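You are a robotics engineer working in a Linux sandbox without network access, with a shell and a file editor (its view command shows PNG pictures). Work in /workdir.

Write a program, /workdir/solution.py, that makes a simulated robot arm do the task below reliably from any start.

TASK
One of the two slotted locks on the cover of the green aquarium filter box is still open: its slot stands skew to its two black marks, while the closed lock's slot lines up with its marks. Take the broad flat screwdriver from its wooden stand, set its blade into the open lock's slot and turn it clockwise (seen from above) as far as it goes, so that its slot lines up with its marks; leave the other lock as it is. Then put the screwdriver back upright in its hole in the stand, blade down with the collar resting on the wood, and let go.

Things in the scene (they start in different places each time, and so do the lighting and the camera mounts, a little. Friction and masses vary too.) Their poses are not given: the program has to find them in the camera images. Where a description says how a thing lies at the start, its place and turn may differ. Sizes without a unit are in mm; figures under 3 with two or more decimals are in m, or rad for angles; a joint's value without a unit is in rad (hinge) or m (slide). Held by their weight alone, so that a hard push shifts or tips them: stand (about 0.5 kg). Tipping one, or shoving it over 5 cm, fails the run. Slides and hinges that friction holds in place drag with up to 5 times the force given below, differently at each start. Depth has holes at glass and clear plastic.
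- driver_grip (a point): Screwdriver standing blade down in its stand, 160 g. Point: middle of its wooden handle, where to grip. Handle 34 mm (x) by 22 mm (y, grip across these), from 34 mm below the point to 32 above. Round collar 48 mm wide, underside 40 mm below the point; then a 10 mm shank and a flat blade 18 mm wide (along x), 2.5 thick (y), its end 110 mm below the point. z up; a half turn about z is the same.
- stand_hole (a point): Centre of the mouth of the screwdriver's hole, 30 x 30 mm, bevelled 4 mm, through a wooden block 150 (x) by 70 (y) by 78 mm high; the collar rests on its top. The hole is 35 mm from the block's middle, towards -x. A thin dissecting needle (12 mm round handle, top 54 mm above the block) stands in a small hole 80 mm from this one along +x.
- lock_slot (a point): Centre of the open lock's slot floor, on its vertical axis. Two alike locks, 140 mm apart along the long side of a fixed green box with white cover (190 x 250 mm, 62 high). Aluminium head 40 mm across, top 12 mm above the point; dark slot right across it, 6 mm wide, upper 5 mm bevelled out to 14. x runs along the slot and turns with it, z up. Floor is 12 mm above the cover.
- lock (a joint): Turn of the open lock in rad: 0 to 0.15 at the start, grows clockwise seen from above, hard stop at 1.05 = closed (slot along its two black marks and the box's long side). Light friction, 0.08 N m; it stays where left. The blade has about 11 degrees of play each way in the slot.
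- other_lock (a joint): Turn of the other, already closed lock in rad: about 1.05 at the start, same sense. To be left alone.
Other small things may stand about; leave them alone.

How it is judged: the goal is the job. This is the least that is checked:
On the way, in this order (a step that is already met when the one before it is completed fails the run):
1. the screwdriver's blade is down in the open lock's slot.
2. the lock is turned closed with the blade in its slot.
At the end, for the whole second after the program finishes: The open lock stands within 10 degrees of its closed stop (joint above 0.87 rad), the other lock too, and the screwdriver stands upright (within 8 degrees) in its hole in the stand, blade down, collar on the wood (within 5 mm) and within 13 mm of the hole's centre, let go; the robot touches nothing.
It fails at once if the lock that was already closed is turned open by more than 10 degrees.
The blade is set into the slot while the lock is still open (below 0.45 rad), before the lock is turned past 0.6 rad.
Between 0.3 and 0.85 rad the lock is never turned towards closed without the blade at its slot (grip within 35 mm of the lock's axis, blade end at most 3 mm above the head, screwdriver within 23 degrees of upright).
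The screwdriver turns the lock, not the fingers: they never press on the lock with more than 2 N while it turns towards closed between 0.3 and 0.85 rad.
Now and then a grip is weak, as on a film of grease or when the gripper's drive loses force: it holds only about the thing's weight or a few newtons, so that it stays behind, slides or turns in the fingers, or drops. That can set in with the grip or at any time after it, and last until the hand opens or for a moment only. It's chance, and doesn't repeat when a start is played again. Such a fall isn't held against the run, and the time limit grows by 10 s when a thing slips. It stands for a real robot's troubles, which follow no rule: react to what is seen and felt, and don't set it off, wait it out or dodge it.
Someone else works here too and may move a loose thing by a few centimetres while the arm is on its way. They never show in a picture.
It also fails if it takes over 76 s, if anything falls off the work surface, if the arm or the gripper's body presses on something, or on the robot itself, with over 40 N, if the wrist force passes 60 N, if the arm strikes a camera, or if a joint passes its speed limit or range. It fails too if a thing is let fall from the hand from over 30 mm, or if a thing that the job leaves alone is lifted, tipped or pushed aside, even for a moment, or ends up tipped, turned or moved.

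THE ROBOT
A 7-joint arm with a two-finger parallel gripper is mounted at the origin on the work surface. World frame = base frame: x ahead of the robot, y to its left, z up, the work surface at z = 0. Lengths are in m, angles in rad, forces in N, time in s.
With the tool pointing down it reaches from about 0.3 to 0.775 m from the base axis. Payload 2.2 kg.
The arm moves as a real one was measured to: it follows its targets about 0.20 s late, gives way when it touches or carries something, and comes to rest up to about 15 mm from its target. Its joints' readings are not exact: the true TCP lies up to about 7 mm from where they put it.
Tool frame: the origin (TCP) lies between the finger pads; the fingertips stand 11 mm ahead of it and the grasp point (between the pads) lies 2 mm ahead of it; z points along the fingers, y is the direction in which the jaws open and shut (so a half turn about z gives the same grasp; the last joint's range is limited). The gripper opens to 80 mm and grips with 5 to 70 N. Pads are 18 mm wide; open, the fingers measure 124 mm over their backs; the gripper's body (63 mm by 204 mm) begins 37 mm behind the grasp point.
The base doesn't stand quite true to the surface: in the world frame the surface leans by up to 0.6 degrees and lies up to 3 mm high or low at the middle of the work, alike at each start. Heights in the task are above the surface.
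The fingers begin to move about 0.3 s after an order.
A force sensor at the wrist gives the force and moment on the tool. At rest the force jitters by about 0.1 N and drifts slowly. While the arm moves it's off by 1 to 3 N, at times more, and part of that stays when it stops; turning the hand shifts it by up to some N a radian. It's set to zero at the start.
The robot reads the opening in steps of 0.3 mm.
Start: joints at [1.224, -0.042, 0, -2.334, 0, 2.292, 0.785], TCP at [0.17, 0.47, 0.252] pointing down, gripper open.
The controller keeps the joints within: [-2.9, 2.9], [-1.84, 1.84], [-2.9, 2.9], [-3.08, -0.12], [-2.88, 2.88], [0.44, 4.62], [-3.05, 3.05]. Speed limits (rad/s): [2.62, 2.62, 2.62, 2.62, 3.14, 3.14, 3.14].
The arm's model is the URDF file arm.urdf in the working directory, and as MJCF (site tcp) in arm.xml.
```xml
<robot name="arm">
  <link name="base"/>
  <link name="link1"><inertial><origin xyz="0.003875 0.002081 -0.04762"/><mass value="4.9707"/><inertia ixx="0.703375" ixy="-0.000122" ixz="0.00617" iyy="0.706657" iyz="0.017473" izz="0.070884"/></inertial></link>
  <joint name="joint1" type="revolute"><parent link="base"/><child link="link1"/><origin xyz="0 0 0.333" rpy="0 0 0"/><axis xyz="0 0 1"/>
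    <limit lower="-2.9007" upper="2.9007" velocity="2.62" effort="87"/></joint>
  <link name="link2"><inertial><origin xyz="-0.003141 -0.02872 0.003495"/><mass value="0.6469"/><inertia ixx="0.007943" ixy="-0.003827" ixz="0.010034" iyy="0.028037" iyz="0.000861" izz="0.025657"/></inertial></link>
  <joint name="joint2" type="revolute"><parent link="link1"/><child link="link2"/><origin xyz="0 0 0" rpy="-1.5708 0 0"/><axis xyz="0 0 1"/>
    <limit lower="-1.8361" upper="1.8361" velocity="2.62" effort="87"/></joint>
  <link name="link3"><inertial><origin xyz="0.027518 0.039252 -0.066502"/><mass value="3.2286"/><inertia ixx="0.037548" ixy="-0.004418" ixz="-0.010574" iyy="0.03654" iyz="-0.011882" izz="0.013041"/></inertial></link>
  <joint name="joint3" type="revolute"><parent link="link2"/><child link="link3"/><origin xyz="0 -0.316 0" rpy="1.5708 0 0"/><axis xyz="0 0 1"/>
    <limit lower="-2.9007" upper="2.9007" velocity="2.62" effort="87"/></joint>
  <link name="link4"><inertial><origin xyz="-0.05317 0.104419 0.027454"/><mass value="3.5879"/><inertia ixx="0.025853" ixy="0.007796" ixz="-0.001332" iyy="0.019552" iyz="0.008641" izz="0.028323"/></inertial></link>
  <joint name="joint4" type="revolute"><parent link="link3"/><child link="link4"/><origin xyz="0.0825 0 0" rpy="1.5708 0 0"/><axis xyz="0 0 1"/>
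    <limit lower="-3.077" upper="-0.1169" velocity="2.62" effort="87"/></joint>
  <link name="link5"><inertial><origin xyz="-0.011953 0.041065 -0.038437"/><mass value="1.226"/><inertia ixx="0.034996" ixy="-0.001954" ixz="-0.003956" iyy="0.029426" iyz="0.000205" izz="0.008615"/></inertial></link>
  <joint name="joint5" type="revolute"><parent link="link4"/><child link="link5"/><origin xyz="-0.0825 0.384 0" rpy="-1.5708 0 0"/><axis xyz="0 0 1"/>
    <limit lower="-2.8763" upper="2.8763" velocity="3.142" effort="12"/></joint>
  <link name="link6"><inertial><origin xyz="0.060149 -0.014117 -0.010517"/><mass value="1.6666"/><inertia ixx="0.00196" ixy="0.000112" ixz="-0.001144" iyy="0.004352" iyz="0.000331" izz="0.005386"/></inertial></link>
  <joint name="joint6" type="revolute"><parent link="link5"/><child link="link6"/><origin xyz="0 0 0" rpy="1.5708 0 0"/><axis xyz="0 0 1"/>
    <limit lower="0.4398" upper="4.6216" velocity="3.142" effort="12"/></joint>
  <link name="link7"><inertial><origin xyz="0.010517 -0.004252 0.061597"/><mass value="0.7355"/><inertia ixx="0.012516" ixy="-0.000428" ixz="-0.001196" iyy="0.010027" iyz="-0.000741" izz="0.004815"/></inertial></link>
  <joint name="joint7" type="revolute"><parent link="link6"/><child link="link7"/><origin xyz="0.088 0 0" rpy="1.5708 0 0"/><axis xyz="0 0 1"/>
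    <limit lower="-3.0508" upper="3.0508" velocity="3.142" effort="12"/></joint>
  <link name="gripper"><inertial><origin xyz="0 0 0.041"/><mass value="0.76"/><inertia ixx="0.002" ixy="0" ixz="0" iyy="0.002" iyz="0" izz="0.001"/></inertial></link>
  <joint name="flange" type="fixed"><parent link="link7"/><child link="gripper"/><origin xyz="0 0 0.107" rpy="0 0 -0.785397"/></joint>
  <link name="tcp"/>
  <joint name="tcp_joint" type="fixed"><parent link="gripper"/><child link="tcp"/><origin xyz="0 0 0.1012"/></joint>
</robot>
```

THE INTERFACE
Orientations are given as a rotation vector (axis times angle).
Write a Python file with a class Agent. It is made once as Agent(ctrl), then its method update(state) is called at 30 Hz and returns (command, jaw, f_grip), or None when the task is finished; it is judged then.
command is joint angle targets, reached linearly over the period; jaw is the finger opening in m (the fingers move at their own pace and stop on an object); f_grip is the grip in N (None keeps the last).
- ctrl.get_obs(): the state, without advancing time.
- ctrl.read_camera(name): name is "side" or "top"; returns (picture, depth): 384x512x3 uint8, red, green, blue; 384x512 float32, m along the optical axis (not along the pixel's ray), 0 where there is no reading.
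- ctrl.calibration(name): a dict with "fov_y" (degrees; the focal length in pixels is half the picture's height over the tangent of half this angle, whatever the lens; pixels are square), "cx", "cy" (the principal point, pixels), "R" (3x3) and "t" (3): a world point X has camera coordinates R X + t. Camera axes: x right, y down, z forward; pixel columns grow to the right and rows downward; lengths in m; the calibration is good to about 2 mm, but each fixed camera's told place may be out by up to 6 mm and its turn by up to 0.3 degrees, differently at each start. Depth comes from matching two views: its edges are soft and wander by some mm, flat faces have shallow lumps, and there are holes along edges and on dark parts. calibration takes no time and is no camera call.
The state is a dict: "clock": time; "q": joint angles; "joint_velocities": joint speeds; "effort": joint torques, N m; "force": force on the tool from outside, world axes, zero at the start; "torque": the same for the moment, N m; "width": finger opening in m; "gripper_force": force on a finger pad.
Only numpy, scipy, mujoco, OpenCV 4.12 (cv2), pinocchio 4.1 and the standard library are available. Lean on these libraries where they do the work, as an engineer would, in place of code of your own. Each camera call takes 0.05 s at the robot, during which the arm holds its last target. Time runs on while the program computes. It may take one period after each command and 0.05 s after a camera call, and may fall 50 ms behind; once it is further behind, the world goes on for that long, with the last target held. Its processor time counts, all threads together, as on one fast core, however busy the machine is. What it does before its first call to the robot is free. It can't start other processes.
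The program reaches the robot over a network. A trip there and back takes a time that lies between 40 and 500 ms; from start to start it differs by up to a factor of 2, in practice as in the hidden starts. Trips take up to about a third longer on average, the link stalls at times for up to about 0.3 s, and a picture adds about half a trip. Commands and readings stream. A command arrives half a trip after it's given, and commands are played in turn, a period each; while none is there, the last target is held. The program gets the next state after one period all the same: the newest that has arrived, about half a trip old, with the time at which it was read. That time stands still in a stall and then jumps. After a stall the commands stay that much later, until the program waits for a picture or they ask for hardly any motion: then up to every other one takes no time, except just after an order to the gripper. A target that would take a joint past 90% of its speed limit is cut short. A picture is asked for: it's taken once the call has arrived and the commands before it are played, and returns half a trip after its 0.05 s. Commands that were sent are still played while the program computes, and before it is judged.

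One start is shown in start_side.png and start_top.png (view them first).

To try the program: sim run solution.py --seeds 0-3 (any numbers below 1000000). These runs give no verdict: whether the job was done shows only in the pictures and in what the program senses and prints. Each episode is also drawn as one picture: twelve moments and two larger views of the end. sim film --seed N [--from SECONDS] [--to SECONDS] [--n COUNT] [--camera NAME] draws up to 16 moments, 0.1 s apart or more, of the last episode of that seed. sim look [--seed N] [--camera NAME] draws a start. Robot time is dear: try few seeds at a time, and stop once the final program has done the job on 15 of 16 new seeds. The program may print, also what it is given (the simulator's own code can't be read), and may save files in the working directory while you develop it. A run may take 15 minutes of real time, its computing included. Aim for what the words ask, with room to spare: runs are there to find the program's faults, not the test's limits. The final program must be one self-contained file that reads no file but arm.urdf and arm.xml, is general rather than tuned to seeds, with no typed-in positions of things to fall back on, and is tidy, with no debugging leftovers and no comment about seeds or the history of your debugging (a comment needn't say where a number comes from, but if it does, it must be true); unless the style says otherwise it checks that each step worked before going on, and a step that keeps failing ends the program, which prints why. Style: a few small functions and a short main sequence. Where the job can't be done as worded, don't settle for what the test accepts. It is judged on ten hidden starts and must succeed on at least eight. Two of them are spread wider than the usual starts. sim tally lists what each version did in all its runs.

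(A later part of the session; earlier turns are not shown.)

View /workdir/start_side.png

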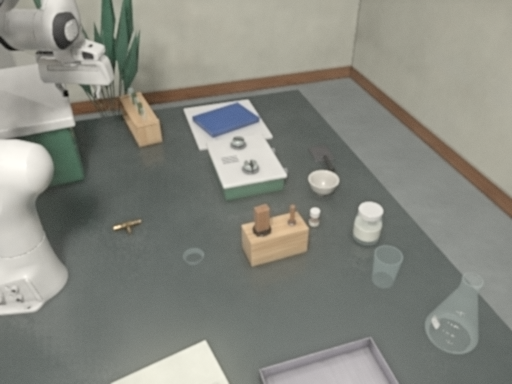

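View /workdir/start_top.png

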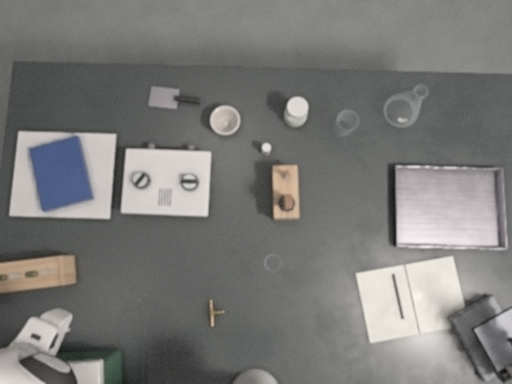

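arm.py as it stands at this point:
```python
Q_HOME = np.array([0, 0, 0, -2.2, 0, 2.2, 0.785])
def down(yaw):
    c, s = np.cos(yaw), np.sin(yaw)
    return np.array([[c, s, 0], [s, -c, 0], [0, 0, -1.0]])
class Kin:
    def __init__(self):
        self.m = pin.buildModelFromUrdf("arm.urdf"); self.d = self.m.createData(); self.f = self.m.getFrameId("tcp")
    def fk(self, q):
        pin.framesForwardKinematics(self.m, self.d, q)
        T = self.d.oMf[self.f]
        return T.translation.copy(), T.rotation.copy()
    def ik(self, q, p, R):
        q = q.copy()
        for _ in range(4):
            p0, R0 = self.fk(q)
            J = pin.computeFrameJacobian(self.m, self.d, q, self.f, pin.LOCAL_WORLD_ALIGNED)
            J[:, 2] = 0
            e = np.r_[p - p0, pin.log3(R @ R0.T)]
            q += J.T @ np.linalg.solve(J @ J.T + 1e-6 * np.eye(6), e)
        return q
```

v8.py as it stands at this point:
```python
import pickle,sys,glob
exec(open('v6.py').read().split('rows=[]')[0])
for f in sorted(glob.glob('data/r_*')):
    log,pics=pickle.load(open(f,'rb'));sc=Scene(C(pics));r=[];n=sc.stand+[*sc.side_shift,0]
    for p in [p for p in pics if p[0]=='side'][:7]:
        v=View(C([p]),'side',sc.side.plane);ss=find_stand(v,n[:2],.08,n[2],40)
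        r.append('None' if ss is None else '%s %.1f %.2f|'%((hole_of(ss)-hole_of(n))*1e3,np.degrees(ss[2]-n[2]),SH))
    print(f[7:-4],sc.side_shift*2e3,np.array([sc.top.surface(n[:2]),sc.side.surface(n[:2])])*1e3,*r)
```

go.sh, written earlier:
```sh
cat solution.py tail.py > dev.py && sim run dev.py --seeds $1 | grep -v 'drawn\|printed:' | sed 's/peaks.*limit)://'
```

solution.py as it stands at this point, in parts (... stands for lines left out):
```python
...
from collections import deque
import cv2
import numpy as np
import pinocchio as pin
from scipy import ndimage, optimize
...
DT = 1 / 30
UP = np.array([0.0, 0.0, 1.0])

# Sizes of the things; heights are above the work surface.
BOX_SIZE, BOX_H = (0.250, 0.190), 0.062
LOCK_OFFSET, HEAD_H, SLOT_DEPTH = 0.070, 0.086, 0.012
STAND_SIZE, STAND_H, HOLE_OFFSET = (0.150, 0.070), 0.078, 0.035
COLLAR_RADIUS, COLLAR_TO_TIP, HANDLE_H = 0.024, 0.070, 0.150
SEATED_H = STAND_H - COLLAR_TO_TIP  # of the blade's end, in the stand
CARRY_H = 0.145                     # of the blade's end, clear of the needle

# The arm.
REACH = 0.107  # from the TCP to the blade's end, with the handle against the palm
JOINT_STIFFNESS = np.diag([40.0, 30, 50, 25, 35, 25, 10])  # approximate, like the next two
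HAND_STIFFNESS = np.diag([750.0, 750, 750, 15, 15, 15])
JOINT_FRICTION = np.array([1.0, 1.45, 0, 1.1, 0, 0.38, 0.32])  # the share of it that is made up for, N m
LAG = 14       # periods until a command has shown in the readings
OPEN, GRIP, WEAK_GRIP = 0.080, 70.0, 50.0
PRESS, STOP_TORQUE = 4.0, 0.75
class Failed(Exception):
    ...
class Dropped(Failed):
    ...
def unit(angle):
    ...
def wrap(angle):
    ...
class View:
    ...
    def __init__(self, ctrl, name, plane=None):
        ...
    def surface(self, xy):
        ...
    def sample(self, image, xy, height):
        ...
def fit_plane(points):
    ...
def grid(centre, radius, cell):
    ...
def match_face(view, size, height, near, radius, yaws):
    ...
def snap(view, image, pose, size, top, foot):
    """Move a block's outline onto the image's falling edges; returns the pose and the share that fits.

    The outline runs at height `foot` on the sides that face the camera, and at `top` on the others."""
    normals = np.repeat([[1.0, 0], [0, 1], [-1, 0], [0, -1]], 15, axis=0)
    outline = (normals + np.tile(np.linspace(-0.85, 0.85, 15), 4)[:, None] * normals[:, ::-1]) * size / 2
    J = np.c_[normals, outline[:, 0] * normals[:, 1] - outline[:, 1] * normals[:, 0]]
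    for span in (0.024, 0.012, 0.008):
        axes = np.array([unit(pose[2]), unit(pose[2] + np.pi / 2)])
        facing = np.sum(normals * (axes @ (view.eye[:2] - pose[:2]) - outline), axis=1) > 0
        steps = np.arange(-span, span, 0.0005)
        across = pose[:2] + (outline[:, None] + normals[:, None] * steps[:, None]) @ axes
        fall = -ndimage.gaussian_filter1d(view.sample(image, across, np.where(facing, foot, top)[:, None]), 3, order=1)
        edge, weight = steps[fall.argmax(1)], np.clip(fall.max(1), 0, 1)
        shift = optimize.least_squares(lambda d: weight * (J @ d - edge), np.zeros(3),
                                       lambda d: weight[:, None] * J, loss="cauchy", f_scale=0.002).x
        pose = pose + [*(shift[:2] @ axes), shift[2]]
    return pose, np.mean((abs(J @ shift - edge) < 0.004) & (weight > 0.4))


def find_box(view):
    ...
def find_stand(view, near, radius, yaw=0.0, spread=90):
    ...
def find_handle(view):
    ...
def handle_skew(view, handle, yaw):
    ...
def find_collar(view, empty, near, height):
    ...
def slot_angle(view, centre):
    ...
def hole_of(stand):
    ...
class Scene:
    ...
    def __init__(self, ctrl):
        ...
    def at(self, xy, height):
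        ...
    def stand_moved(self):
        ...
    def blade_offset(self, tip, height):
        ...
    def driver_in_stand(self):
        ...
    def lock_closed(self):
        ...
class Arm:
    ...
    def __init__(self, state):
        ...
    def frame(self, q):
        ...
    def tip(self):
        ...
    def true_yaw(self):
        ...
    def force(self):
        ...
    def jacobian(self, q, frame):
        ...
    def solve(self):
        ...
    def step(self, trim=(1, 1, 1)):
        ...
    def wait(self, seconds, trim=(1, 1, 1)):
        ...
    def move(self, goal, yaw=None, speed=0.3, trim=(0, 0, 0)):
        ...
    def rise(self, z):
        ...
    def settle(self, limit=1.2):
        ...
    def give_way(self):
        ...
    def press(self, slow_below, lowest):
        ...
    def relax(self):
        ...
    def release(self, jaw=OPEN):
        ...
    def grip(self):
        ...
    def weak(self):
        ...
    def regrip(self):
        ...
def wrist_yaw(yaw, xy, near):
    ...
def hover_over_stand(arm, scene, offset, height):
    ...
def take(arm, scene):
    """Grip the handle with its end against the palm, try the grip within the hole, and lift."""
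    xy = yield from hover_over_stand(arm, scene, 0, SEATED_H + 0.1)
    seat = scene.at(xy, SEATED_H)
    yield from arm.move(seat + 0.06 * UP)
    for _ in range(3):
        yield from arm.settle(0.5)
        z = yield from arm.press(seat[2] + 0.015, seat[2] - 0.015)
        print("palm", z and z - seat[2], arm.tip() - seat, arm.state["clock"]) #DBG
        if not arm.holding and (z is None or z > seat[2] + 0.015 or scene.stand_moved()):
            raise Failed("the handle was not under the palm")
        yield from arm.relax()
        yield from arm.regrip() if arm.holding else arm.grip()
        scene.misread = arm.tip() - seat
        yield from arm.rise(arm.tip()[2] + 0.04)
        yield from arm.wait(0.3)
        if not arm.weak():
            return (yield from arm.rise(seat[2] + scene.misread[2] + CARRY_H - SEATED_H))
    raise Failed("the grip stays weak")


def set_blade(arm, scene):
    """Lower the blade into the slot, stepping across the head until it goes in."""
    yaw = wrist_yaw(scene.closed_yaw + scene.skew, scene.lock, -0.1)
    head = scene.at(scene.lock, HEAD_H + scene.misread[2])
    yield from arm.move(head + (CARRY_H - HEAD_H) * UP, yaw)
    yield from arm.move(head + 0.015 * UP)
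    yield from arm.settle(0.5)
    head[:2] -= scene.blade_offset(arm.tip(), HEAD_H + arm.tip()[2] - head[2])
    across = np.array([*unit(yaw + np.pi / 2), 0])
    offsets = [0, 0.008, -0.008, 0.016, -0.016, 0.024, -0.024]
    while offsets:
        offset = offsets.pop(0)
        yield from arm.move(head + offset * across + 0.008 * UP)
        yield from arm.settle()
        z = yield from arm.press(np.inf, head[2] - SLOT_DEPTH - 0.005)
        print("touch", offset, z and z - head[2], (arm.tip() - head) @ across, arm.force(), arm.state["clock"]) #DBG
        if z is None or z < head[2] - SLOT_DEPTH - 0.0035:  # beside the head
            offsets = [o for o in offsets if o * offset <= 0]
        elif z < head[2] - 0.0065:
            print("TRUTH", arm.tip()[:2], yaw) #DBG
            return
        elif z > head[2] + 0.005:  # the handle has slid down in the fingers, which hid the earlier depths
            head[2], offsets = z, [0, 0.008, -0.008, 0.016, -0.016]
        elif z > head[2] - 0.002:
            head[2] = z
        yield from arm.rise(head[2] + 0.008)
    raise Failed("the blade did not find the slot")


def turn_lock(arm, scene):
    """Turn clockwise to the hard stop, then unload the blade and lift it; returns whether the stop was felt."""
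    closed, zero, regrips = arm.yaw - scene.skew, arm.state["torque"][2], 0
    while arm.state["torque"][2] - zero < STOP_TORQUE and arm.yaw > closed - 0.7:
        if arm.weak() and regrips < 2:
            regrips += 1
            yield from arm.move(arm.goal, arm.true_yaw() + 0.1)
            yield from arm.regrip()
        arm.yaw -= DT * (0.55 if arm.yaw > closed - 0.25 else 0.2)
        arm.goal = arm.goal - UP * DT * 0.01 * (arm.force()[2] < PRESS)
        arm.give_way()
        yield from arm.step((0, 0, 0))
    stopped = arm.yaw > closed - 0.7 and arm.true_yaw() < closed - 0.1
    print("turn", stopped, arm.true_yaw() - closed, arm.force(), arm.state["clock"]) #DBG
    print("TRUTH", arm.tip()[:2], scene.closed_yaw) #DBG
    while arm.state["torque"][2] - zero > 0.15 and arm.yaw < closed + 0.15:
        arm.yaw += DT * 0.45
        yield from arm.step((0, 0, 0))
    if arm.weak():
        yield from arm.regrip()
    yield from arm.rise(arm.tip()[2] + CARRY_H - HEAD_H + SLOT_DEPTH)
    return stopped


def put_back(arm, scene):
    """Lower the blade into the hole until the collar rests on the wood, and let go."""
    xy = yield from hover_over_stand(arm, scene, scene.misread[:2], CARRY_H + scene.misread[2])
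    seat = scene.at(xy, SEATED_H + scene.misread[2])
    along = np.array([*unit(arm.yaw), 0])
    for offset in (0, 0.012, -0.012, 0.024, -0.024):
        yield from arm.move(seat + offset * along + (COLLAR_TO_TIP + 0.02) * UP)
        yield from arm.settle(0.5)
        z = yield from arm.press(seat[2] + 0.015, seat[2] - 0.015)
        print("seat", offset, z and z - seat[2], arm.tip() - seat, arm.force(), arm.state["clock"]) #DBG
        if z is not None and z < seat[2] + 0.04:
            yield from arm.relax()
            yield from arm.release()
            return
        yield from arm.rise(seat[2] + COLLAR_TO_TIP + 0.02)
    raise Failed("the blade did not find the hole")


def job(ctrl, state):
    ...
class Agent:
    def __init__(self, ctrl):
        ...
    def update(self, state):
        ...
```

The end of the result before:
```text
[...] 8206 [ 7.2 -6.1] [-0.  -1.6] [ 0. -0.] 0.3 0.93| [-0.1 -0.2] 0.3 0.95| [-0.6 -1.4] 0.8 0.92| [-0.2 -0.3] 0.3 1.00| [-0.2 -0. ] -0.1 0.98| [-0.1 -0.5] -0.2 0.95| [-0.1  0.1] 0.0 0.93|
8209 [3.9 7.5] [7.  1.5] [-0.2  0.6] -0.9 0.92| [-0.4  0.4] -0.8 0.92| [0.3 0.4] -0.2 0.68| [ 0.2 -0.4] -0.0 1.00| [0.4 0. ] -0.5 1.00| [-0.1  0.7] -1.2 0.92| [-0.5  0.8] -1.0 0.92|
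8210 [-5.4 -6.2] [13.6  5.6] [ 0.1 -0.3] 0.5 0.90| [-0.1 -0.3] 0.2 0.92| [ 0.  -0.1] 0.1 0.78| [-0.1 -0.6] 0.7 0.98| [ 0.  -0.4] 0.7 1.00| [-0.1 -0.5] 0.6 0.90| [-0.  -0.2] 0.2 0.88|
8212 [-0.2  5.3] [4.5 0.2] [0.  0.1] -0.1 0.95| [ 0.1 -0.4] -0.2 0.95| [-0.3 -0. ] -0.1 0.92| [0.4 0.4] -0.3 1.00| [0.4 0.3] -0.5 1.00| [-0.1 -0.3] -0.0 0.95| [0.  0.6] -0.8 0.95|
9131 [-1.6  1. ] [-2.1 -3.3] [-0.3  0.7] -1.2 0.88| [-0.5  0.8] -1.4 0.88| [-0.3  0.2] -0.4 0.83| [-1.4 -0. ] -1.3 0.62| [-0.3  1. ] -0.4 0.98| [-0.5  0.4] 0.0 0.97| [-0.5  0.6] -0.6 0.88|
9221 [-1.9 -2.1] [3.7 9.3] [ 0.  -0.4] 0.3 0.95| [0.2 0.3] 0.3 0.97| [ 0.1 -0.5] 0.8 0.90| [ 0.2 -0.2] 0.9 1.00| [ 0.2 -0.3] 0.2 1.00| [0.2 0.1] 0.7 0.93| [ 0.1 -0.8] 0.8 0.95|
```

```bash
cd /workdir; cat > edit4.py <<'E'
exec(open('ed.py').read())
rep('CARRY_H = 0.145 ','CARRY_H = 0.152 ')
rep('scene.lock, -0.1)','scene.lock, -0.4)')
rep('arm.true_yaw() + 0.1)','arm.true_yaw())')
between('    xy = yield from hover_over_stand(arm, scene, scene.misread','        yield from arm.settle(0.5)\n        z = yield from arm.press(seat[2] + 0.015, seat[2] - 0.015)\n        print("seat"','''    for offset in (0, 0.012, -0.012, 0.024, -0.024):
        shift = scene.misread[:2] + offset * unit(scene.stand[2] + scene.handle_skew)
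        xy = yield from hover_over_stand(arm, scene, shift, CARRY_H + scene.misread[2])
        seat = scene.at(xy, SEATED_H + scene.misread[2])
        yield from arm.move(seat + (COLLAR_TO_TIP + 0.02) * UP)
''')
rep('''        yield from arm.rise(seat[2] + COLLAR_TO_TIP + 0.02)
''','''        yield from arm.rise(seat[2] + CARRY_H - SEATED_H)
''')
save()
E
python edit4.py; cat > lim.py <<'E'
exec(open('solution.py').read())
np.set_printoptions(precision=2,suppress=True)
q0=np.array([1.224,-.042,0,-2.334,0,2.292,.785])
for h in[(.35,-.3),(.33,-.1),(.4,-.38),(.72,-.25)]:
    a=Arm({'q':q0});g=a.move(np.array([*h,.108]),wrist_yaw(.5,h,.4));Q=[next(g)[0]]
    try:
        while 1:Q.append(g.send({'q':Q[-1],'clock':0,'force':np.zeros(3)})[0])
    except StopIteration:pass
    Q=np.array(Q);print(h,Q.min(0),Q.max(0),abs(np.diff(Q,axis=0)).max(0)*30)
E
python lim.py; sh go.sh 12,14-20 | tee b2.txt | grep -v TRUTH
```

```text
seed 12: ran (39.85 s, 0.26 s of it while the program computed)
   {'wrist_N': 10.91, 'joint_speed': 0.51}
    data/r_22881.pkl
    [0.4998 0.23  ] 0.997908681718088 1.3757391009942004 [-0.0011  0.0002] 0.023050050197769147
    palm 0.0021583752032715738 [ 0.0034 -0.0015  0.0022] 8.3417
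    width 0.0215 70 10.4417
    collar [-0.011  0.014]
    touch 0 -0.00012544106211859196 -0.0007247307082345342 [-1.5834 -0.4307  6.1874] 18.625
    touch 0.008 -0.01206813557587097 0.006365021949833942 [-1.7216 -0.7166  7.7529] 22.1917
    turn True -0.3331466693009222 [-1.4877  0.9008  6.9825] 25.2833
    seat 0 -0.00020496511321071997 [ 0.0037 -0.0011 -0.0002] [-1.28    0.2659  8.1135] 34.6583
    skew -0.014382284438623438
    handle [ 0.0018 -0.    ]
    the lock is closed and the screwdriver is back
seed 14: ran (40.54 s, 0.31 s of it while the program computed)
   {'wrist_N': 7.27, 'joint_speed': 0.65}
    data/r_22885.pkl
    [0.4915 0.0304] 1.0363718197631986 1.7910615684676154 [ 0.0005 -0.0006] 0.10392949335150807
    palm 0.007054145554092777 [ 0.002  -0.0007  0.0071] 7.8917
      PADFORCE 39 at 9.80 take/grip/wait
      PADFORCE 12 at 9.83 take/grip/wait
      PADFORCE 4 at 9.87 take/grip/wait
    width 0.022 4 9.8667
    palm 0.0069813464485011184 [ 0.0017 -0.0001  0.007 ] 13.5917
    the grip is weak: gripping again
      PADFORCE 70 at 15.46 take/regrip/grip/wait
    width 0.0215 70 15.7333
    collar [0.    0.012]
    touch 0 -0.012541593489915126 -0.0031613808880803624 [-2.3018 -1.3254  7.2919] 23.5667
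    turn True -0.3514064996512585 [ 0.6921 -0.7025  6.9762] 26.7917
    seat 0 -0.00012108439984208699 [ 0.0025 -0.0005 -0.0001] [-1.6948 -0.161   7.098 ] 35.6083
    handle [-0.002   0.0029]
    the lock is closed and the screwdriver is back
seed 15: ran (38.52 s, 0.45 s of it while the program computed)
   {'wrist_N': 10.15, 'joint_speed': 0.49}
    data/r_22886.pkl
    [0.5441 0.0718] 0.9875666377127326 1.298814682399839 [-0.0012 -0.0009] -0.025848858939095873
    palm 0.0009715128617159043 [ 0.0032 -0.0013  0.001 ] 9.0833
    width 0.0215 70 11.4417
    collar [0.001 0.014]
    touch 0 -0.012866417899805374 -0.0006133741535424696 [-2.319  -0.3418  7.1841] 20.3917
    turn True -0.34920206678027965 [ 0.4626 -0.1527  7.3854] 23.6167
    seat 0 -0.00020448608016597307 [ 0.0024 -0.0009 -0.0002] [-0.8036  0.919   7.2128] 32.875
    skew -0.0072710359240351075
    handle [0.0008 0.0031]
    the lock is closed and the screwdriver is back
seed 16: ran (36.95 s, 0.34 s of it while the program computed)
   {'wrist_N': 12.99, 'joint_speed': 0.49}
    data/r_22884.pkl
    [0.6081 0.1947] 1.0163386943666115 1.4794821359852801 [ 0.0032 -0.0007] 0.182649355188051
    palm -0.0036408327827045835 [ 0.0039 -0.0008 -0.0036] 8.6083
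    width 0.0218 69 10.9417
    collar [-0.007  0.001]
    touch 0 -0.010473679534489563 -0.0025383744066516324 [-1.6764  0.3681  6.2174] 19.4667
    turn True -0.3831784722845244 [-0.4598  0.544   4.9004] 22.8917
    seat 0 -0.00010355648948022315 [ 0.0032 -0.0005 -0.0001] [-1.0971  0.5324  6.912 ] 31.7917
    skew -0.03085885682998657
    handle [-0.0024 -0.0054]
    the lock is closed and the screwdriver is back
seed 17: ran (39.88 s, 0.39 s of it while the program computed)
   {'wrist_N': 9.55, 'joint_speed': 0.53}
    data/r_24427.pkl
    [0.575  0.1549] 0.9689786565660357 1.491935588745969 [ 0.002  -0.0009] -0.3404062908672032
    palm 0.004185873870908739 [ 0.003  -0.0011  0.0042] 8.425
    width 0.0215 70 10.5833
    collar [-0.013  0.016]
    touch 0 0.000122770085343879 -0.0001446272792521118 [-1.1277 -1.0157  6.0988] 19.0667
    touch 0.008 -0.0121049939591482 0.007222844531677654 [-2.232  -0.4048  7.9895] 22.6583
    turn True -0.33783975786169207 [-1.7388  0.8838  7.4277] 25.8
    seat 0 -0.00017879028115732123 [ 0.0016 -0.0002 -0.0002] [-3.4203  1.1793  9.3728] 34.925
    skew 0.009047567969154402
    handle [0.005 0.002]
    the lock is closed and the screwdriver is back
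seed 18: ran (41.13 s, 0.47 s of it while the program computed)
   {'wrist_N': 12.08, 'joint_speed': 0.58}
    data/r_24430.pkl
    [0.595  0.0986] 0.9825681498249832 1.3212664628075321 [-0.0014  0.0024] -0.15247999966116715
    palm 0.005715547662017449 [ 0.0029 -0.002   0.0057] 8.7
    width 0.0215 70 10.875
    collar [0.    0.014]
    touch 0 -0.0004034244040135304 -0.0015395266585556213 [-1.5103 -0.2989  6.2694] 19.1167
    touch 0.008 -0.012047638603514751 0.006172290775614089 [-1.334  -0.1941  7.13  ] 23.5
    turn True -0.35139590899638606 [-0.518  -0.6557  8.746 ] 26.7083
    seat 0 -0.00013718927305964024 [ 0.0039 -0.0019 -0.0001] [-0.5223  0.9623  8.6136] 35.9917
    skew -0.02972281633172824
    handle [0.0014 0.0004]
    the lock is closed and the screwdriver is back
seed 19: ran (36.41 s, 0.44 s of it while the program computed)
   {'wrist_N': 11.6, 'joint_speed': 0.51}
    data/r_24433.pkl
    [0.5399 0.1594] 1.0282587890202235 1.3104824086521785 [-0.002  -0.0004] -0.1759886973336749
    palm 0.003407369647559824 [ 0.0043 -0.0015  0.0034] 8.2417
    width 0.0215 70 10.2833
    collar [0.002 0.004]
    touch 0 -0.011108602234744039 0.0017550463489432377 [-2.5364 -1.2518  7.4203] 19.2083
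    turn True -0.3664266688184338 [-0.5116 -1.1933  8.4412] 22.6167
    seat 0 -0.00011280161860250694 [ 0.0037 -0.0008 -0.0001] [-1.573   0.221   6.7343] 31.3583
    skew -0.0014854696564312597
    handle [ 0.0061 -0.0001]
    the lock is closed and the screwdriver is back
seed 20: ran (36.9 s, 0.42 s of it while the program computed)
   {'wrist_N': 7.63, 'joint_speed': 0.5}
    data/r_25189.pkl
    [ 0.4944 -0.0037] 0.9611516449370221 1.587029062974699 [-0.0012  0.0109] -0.06589980886146811
    palm 0.001337809962689819 [ 0.002  -0.001   0.0013] 8.8833
    width 0.0215 70 10.875
    collar [ 0.006 -0.008]
    touch 0 -0.011356226456716481 0.0019328054643017606 [-2.0793 -1.3009  7.172 ] 19.475
    turn True -0.38416876404885514 [1.5915 0.4111 7.146 ] 22.7583
    seat 0 -0.00020462719497238782 [ 0.0033 -0.0011 -0.0002] [-1.107   0.6066  8.029 ] 31.65
    skew 0.0012205563401408437
    handle [-0.0002 -0.0137]
    the lock is closed and the screwdriver is back
8 run
Traceback (most recent call last):
  File "/workdir/lim.py", line 5, in <module>
    a=Arm({'q':q0});g=a.move(np.array([*h,.108]),wrist_yaw(.5,h,.4));Q=[next(g)[0]]
                                                                        ~~~~^^^
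  File "<string>", line 337, in move
  File "<string>", line 315, in step
KeyError: 'clock'
```

```bash
cd /workdir; sed -i "s/a=Arm({'q':q0})/a=Arm({'q':q0,'clock':0})/" lim.py; python lim.py; cat > v9.py <<'E'
import pickle,sys,glob
exec(open('v6.py').read().split('rows=[]')[0])
log,pics=pickle.load(open('data/r_25189.pkl','rb'));sc=Scene(C(pics));print(sc.top.plane*1e3,sc.side.plane*1e3,sc.stand)
r=[]
for v,p in((sc.top,pics[0]),(sc.side,pics[1])):
    ss=find_stand(v,sc.stand[:2],.05,sc.stand[2],20);print(ss*1e3,SH,find_handle(v)*1e3,hole_of(ss)*1e3,v.surface(ss[:2]))
    b=cv2.resize(p[2][...,::-1],None,fx=2,fy=2,interpolation=cv2.INTER_CUBIC)
    for h in(0,STAND_H):
        for q in (pix(v,rect(ss,STAND_SIZE),h)+.5)*2-.5: cv2.circle(b,tuple(int(round(x)) for x in q),1,(0,0,255),-1)
    r.append(np.vstack([b,cv2.resize(cv2.applyColorMap(np.clip((np.nan_to_num(v.height)+.02)/.12*255,0,255).astype('u1'),cv2.COLORMAP_TURBO),None,fx=2,fy=2)]))
cv2.imwrite('o.png',np.hstack(r))
E
python v9.py
```

View /workdir/o.png

```text
(0.35, -0.3) [-0.72 -0.83  0.   -3.05 -0.    2.23 -0.44] [ 1.22 -0.04  0.01 -2.33  0.    2.42  0.79] [1.75 1.16 0.09 0.75 0.02 0.55 1.31]
(0.33, -0.1) [-0.31 -0.73  0.   -3.01 -0.    2.29 -0.03] [ 1.22 -0.04  0.01 -2.33  0.    2.42  0.79] [1.49 0.9  0.1  0.79 0.03 0.45 0.95]
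(0.4, -0.38) [-0.77 -0.77  0.   -3.01 -0.    2.25 -0.49] [ 1.22  0.18  0.01 -2.16  0.    2.41  0.79] [1.69 1.24 0.08 0.82 0.02 0.45 1.29]
(0.72, -0.25) [-0.34 -0.28  0.   -2.62 -0.    1.93 -0.07] [ 1.22  0.84  0.01 -1.09  0.    2.37  0.79] [1.09 0.8  0.1  1.17 0.02 0.41 0.72]
[-7.4 -8.8  7.8] [-2.6 -5.8 -0.2] [ 0.6 -0.3  0.3]
[ 603.8 -311.1  249.4] 0.9666666666666667 [ 569.3 -316.9] [ 569.9 -319.7] 0.006002494317103207
[ 605.5 -306.1  254.2] 0.8666666666666667 [ 567.5 -320.1] [ 571.6 -314.9] -4.597631077583357e-05
```

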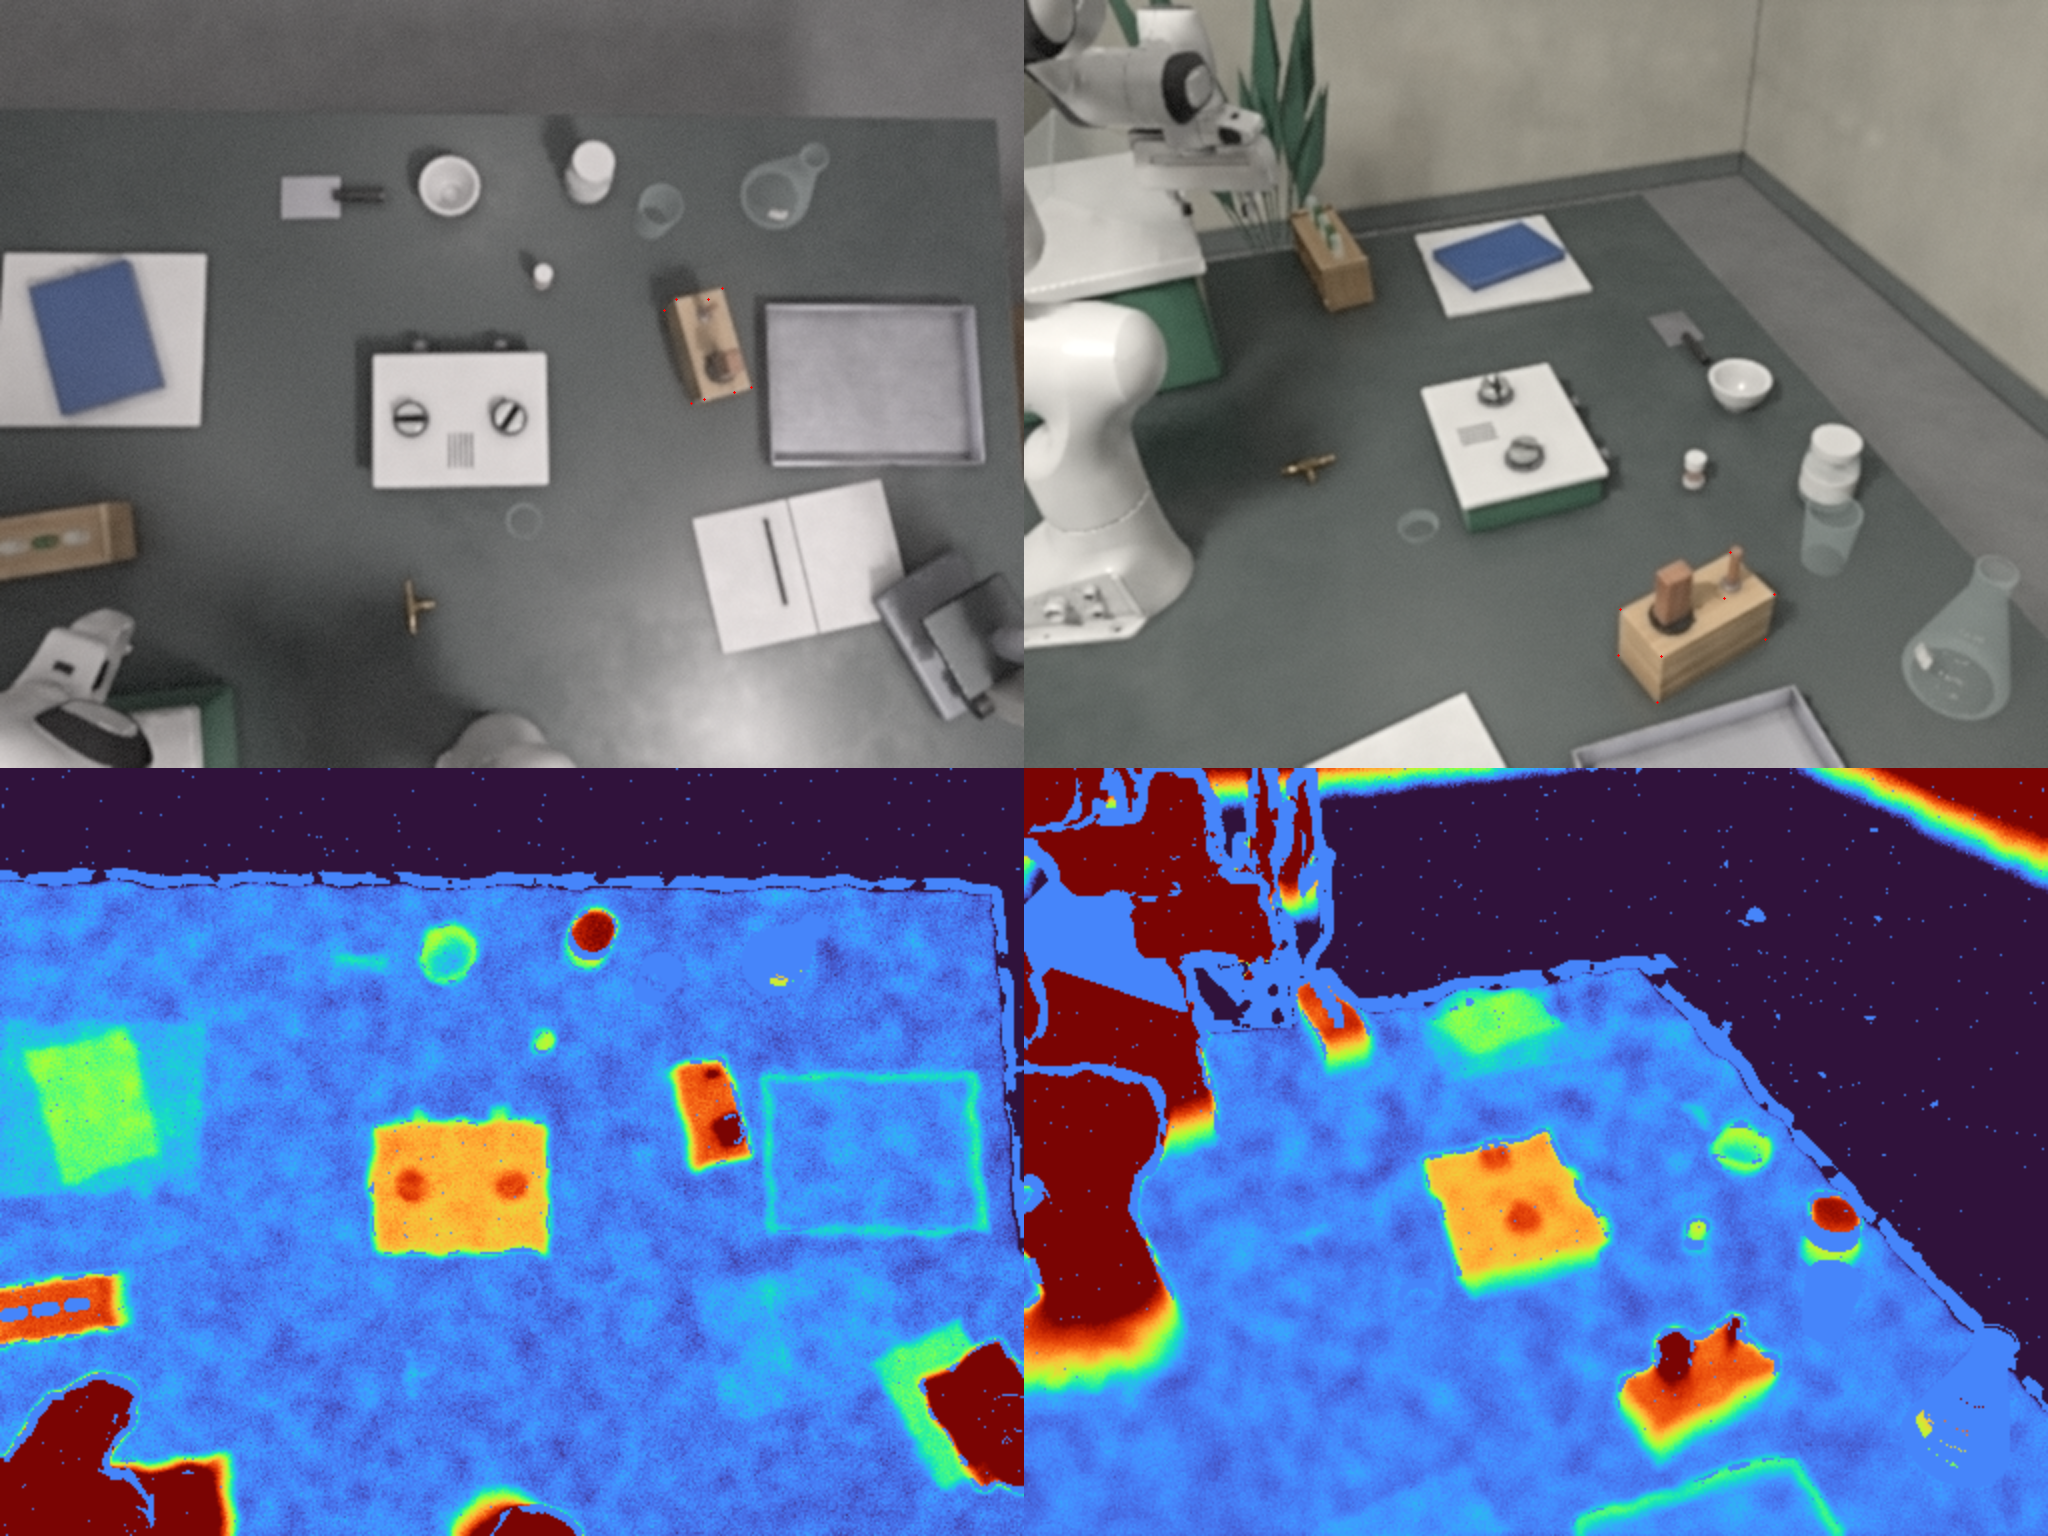

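```bash
cd /workdir; cat > v10.py <<'E'
import pickle,sys,glob
exec(open('v6.py').read().split('rows=[]')[0])
V={'brown':lambda v:(v.brown,0.),'norm':lambda v:(150*v.brown/(v.grey+25),0.),'clip':lambda v:(np.minimum(150*v.brown/(v.grey+25),35)*1.5,0.),'greytop':lambda v:(v.grey+v.brown/2,STAND_H),'browntop':lambda v:(v.brown,STAND_H)}
seen=set();R={}
for f in sorted(glob.glob('data/r_*')):
    log,pics=pickle.load(open(f,'rb'));k=tuple(pics[0][4]['t'].round(4))
    if k in seen:continue
    seen.add(k);top,side=View(C(pics[:1]),''),View(C(pics[1:2]),'');h=find_handle(top)
    r=match_face(top,STAND_SIZE,STAND_H,h,.05,np.radians(np.arange(-90,91,5)));rs=match_face(side,STAND_SIZE,STAND_H,r[:2],.03,[r[2]]);o=[]
    for cam,v,r0,names in(('t',top,r,V),('s',side,rs,list(V)[:3])):
      for n in names:
        im,ft=V[n](v);P=[snap(v,im,r0+d,STAND_SIZE,STAND_H,ft) for d in([0,0,0],[.005,.005,.05],[-.005,-.005,-.05],[0,-.007,0],[0,.007,0])]
        H=np.array([hole_of(p[0])-h for p in P])*1e3;R.setdefault(cam+n,[]).append([*H[0],np.ptp(H,axis=0).max(),min(p[1] for p in P)*100])
for n,a in R.items():a=np.array(a);print(n,len(a),'mean',a.mean(0),'std',a.std(0),'min',a.min(0),'max',a.max(0))
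E
python v10.py
```

```text
tbrown 21 mean [ 0.6 -3.3  0.9 97. ] std [1.8 4.6 3.7 7.2] min [ -2.5 -19.8   0.1  71.7] max [  4.7   2.3  17.3 100. ]
tnorm 21 mean [ 3.7 -0.2 11.4 76. ] std [ 4.1  5.5  4.2 11.6] min [ -9.3 -12.4   0.2  51.7] max [ 8.   9.  17.6 96.7]
tclip 21 mean [ 2.9 -0.3 11.1 62.9] std [ 4.4  4.6  3.4 12.4] min [ -8.5 -10.9   0.2  50. ] max [ 7.9  8.4 17.4 95. ]
tgreytop 21 mean [-0.7 -0.9  3.7 89. ] std [ 1.3  2.6  4.7 14. ] min [-2.5 -6.   0.  53.3] max [  2.1   3.9  14.7 100. ]
tbrowntop 21 mean [-0.8 -1.2  4.7 79.2] std [ 1.5  2.4  3.9 11.8] min [-4.  -5.   0.3 56.7] max [ 1.4  3.3 15.  96.7]
sbrown 21 mean [-0.4 -1.2  0.1 91.2] std [5.4 5.3 0.1 2.3] min [-10.7 -11.5   0.   86.7] max [ 8.7 11.2  0.3 95. ]
snorm 21 mean [-0.4 -4.   4.2 69.8] std [ 5.6  5.6  3.7 11.4] min [-10.2 -16.6   0.1  51.7] max [10.   7.7 10.4 88.3]
sclip 21 mean [ 0.5 -3.   6.1 55.5] std [ 6.2  6.4  4.4 13.2] min [-11.3 -17.5   0.1  38.3] max [11.6  9.8 13.2 85. ]
```

```bash
cd /workdir; cat > edit5.py <<'E'
exec(open('ed.py').read())
rep('''    for span in (0.024, 0.012, 0.008):
''','''    slant = np.linalg.norm(view.eye[:2] - pose[:2]) / view.eye[2]
    for span in (0.008 + 0.016 * slant, 0.008, 0.008):  # the rough pose is worse in a slanting view
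''')
rep('np.clip(fall.max(1), 0, 1)\n','np.clip(fall.max(1), 0, 1 - 0.3 * facing)\n')
save()
E
python edit5.py; sed -i "s/^V=.*/V={'brown':lambda v:(v.brown,0.)}/" v10.py; python v10.py; python v8.py | cut -c1-190
```

```text
tbrown 21 mean [ 0.5 -2.6  0.1 97.8] std [1.4 2.8 0.2 4.7] min [-1.8 -8.2  0.1 80. ] max [  4.2   2.2   0.9 100. ]
sbrown 21 mean [-0.3 -0.9  0.1 91.3] std [5.4 5.2 0.2 2.5] min [-10.7 -11.2   0.   86.7] max [ 9.  11.2  0.8 95. ]
13950 [3.8 6.7] [-1.2  5.3] [-0.1 -0.3] 0.5 0.90| [0.5 0.3] -0.5 0.90| [0.  0.3] -0.6 0.90| [0.4 0.1] -0.8 0.95| [ 0.  -0.5] 0.4 0.98| [-0.1 -0.5] -0.1 0.92| [ 0. -0.] -0.7 0.92|
13952 [-3.8  6. ] [6.  3.6] [ 0. -0.] 0.2 0.88| [-0.1 -0. ] 0.0 0.90| [-0.3 -0.6] 0.4 0.70| [-0.6  0.1] 0.4 0.98| [-0.6  0.2] 0.1 0.98| [-0.  -0.1] 0.4 0.92| [-0.1  0. ] -0.3 0.90|
13954 [-8.4  4.7] [12.8 -2.8] [0.  0.1] -0.1 0.93| [-0.1  0.2] -0.3 0.95| [-0.2 -0.1] -0.7 0.88| [-0.1 -0.8] 0.7 0.98| [ 0.1 -0.3] 0.6 0.98| [-0.2 -0. ] -0.4 0.93| [ 0.  -0.2] -0.2 0.93|
13955 [-0.6  3.7] [ 3.1 -0.4] [-0.1 -0.4] 0.7 0.90| [-0.1  0. ] -0.0 0.93| [-0.1 -0.4] 0.2 0.88| [0.  0.7] 0.0 0.98| [0.1 0.5] 0.2 0.97| [-0.1 -0.4] 0.7 0.93| [ 0.  -0.1] 0.4 0.93|
15321 [-5.7  9.1] [-4.6  2.9] [-0.  -0.1] 0.2 0.93| [-0.2 -0.1] -0.1 0.93| [-0.6 -0.8] 0.5 0.88| [ 0.2 -0.3] 0.2 0.98| [-0.   0.1] -0.0 0.98| [-0.2 -0.3] -0.4 0.92| [-0.3 -0.2] -0.0 0.93|
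15324 [6.8 3.6] [3.7 5.8] [ 0.1 -0.1] 0.0 0.93| [-0.2  0.3] -0.3 0.93| [-0.1  0.2] -0.8 0.72| [-0.1  0.1] 0.2 1.00| [-0.2 -0.1] 0.2 1.00| [-0.2 -0.2] 0.1 0.93| [-0.1  0.5] 0.1 0.93|
15738 [-2.5  1.2] [0.2 3.5] [-0.  -0.5] 0.6 0.93| [-0.  -0.3] 0.3 0.92| [ 0.  -1.4] 0.6 0.83| [-0.  -0.4] 0.4 0.93| [ 0.  -0.5] 0.4 0.92| [-0.  -0.5] 0.4 0.92| [-0.1 -1.4] 0.6 0.87|
15762 [-11.8  -5.4] [8.9 4.6] [0.  0.3] -0.6 0.92| [-0.4  0.5] -1.1 0.93| [-0.1 -0.2] -0.9 0.87| [-0.3 -1. ] 0.4 1.00| [0.  0.5] -0.6 0.98| [-0.3  0.1] -0.6 0.93| [-0.2  0. ] -0.2 0.95|
22881 [-2.5  0.8] [0.3 3.5] [-0.  -0.4] 0.8 0.90| [-0.  -0.3] 0.7 0.92| [-0.1 -0.9] 0.4 0.83| [0.1 0.5] 0.2 0.98| [-0.  -0.1] 0.9 0.97| [ 0.1 -0.1] 0.5 0.93| [0. 0.] 0.3 0.92|
22884 [ 6.4 -0.9] [9.7 4.8] [-0.   0.3] -0.4 0.92| [-0.  -0.1] -0.2 0.90| [ 0.4 -0.2] -1.5 0.82| [-0.   0.7] 0.2 0.98| [-0.1  0.8] -0.1 0.98| [ 0.2 -0.3] 0.0 0.90| [0.  0.1] 0.3 0.92|
22885 [ 1.4 -0.8] [-1.5 -4.3] [0.1 0.5] -0.9 0.92| [0.3 1.6] -1.9 0.93| [-0.1  0.3] -0.8 0.87| [0.3 1.9] -0.6 1.00| [0.2 1.6] -1.0 0.97| [0.2 0.8] -0.6 0.92| [0.3 1.3] -0.7 0.93|
22886 [-2.4 -1.9] [6.1 0.7] [ 0.  -0.2] 0.4 0.92| [-0.3 -0.1] 0.4 0.93| [-0.1 -0.4] 0.2 0.83| [-0.1  0.3] 0.4 0.98| [0.2 0.3] 0.3 0.98| [ 0.1 -0.2] 0.4 0.93| [ 0.  -0.3] 0.6 0.92|
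24427 [ 4.3 -1.2] [ 0.2 -0.7] [ 0.1 -0.3] 0.3 0.88| [-0.2  0.2] -0.7 0.83| [-0.1  0.1] -0.3 0.87| [-0.  0.] -0.5 0.98| [0.  0.2] -0.3 0.98| [-0.1 -0.5] -0.8 0.93| [ 0.  -0.3] -0.5 0.90|
24430 [-2.7  5.3] [-6.9  4.2] [ 0.1 -0.4] 0.7 0.92| [-0.  -0.7] 0.1 0.90| [-0.1 -0.4] 0.1 0.85| [ 0.  -0.7] 0.7 0.98| [ 0.2 -0.5] 0.7 0.98| [-0.1 -0.2] 0.4 0.92| [ 0.  -0.9] 0.5 0.92|
24433 [-3.6 -0.1] [ 1.1 -0.3] [0.  0.3] -0.5 0.95| [-0.2  0.5] -0.6 0.93| [-0.1 -0. ] -0.1 0.88| [0.  0.9] -0.4 0.98| [-0.2  0.7] -0.4 0.98| [-0.   1.1] -0.7 0.92| [-0.1  0.6] -0.7 0.93|
25189 [1.3 5.1] [ 5.9 -0. ] [-0.  -0.1] 0.3 0.88| [-0.1 -0.1] 0.2 0.75| [-0.1 -0.6] -1.1 0.62| [ 0.  -0.1] 0.3 0.97| [ 0.2 -0.3] 0.1 0.98| [ 0.2 -0.2] 0.2 0.90| [0.2 0.1] 0.2 0.90|
4714 [-5.8 -6.2] [13.6  5.6] [ 0. -0.] 0.1 0.90| [ 0.  -0.3] -0.7 0.85|
4715 [ 6.7 -5.8] [-0.  -1.8] [-0.1 -0.3] 0.5 0.95| [0.  0.3] 0.1 0.95| [0.2 0.3] -0.5 0.98| [0.2 0.5] -0.1 0.98| [ 3.1 -0.3] -0.3 0.95|
4718 [2.7 7.3] [7.  1.9] [0. 0.] -0.1 0.92| [-0.1  0.3] -1.0 0.88| [ 0.5 -0.9] 0.4 1.00| [ 0.3 -0.6] 0.2 0.98| [ 9.5 -0.5] 2.1 0.90|
4719 [-0.4  5.6] [4.5 0.2] [0.1 0.2] -0.3 0.95| [0.2 0.5] -0.9 0.93| [0.4 0.5] -0.8 1.00| [0.2 0.4] -0.9 1.00| [-0.2  0.3] -0.5 0.97|
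8206 [ 6.8 -5.9] [-0.  -1.6] [-0.1 -0.2] 0.3 0.93| [-0.1 -0.1] 0.3 0.95| [-0.5 -1.4] 0.8 0.92| [-0.1 -0.1] 0.2 1.00| [-0.1  0. ] -0.2 1.00| [ 0.  -0.4] -0.0 0.95| [0.1 0.5] -0.1 0.93|
8209 [2.9 7.5] [7.  1.5] [-0.1  0.3] -0.6 0.92| [-0.4  0.2] -0.4 0.92| [0.5 0.1] -0.0 0.68| [ 0.2 -0.5] 0.3 1.00| [ 0.5 -0.1] -0.1 1.00| [0.  0.6] -0.8 0.90| [-0.3  0.9] -0.8 0.92|
8210 [-5.8 -6.2] [13.6  5.6] [ 0. -0.] 0.1 0.90| [-0.1 -0.1] -0.1 0.92| [0.1 0. ] -0.4 0.80| [ 0.  -0.4] 0.4 0.98| [-0.  -0.1] 0.3 0.98| [-0.1 -0.2] 0.2 0.90| [-0.1 -0. ] -0.1 0.90|
8212 [-0.4  5.6] [4.5 0.2] [0.  0.3] -0.5 0.95| [ 0.1 -0.1] -0.5 0.95| [-0.3 -0. ] -0.4 0.92| [0.3 0.4] -0.6 1.00| [0.3 0.3] -0.6 1.00| [-0.2 -0.2] -0.4 0.95| [-0.   0.6] -1.1 0.95|
9131 [-0.9  1.6] [-2.1 -3.3] [-0.3  0.7] -1.3 0.90| [-0.6  0.3] -1.7 0.88| [-0.6 -0.1] -0.7 0.87| [-2.  -0.7] -1.2 0.62| [-0.5  0.6] -0.4 0.98| [-0.8 -0.1] 0.1 0.95| [-0.9  0.2] -0.8 0.88|
9221 [-2.6 -1.5] [3.7 9.3] [-0.  -0.2] 0.1 0.95| [0.2 0.5] 0.1 0.97| [ 0.1 -0.4] 0.7 0.90| [ 0.1 -0.1] 0.6 1.00| [ 0.2 -0.2] 0.1 1.00| [0.1 0.2] 0.5 0.93| [ 0.1 -0.6] 0.6 0.95|
```

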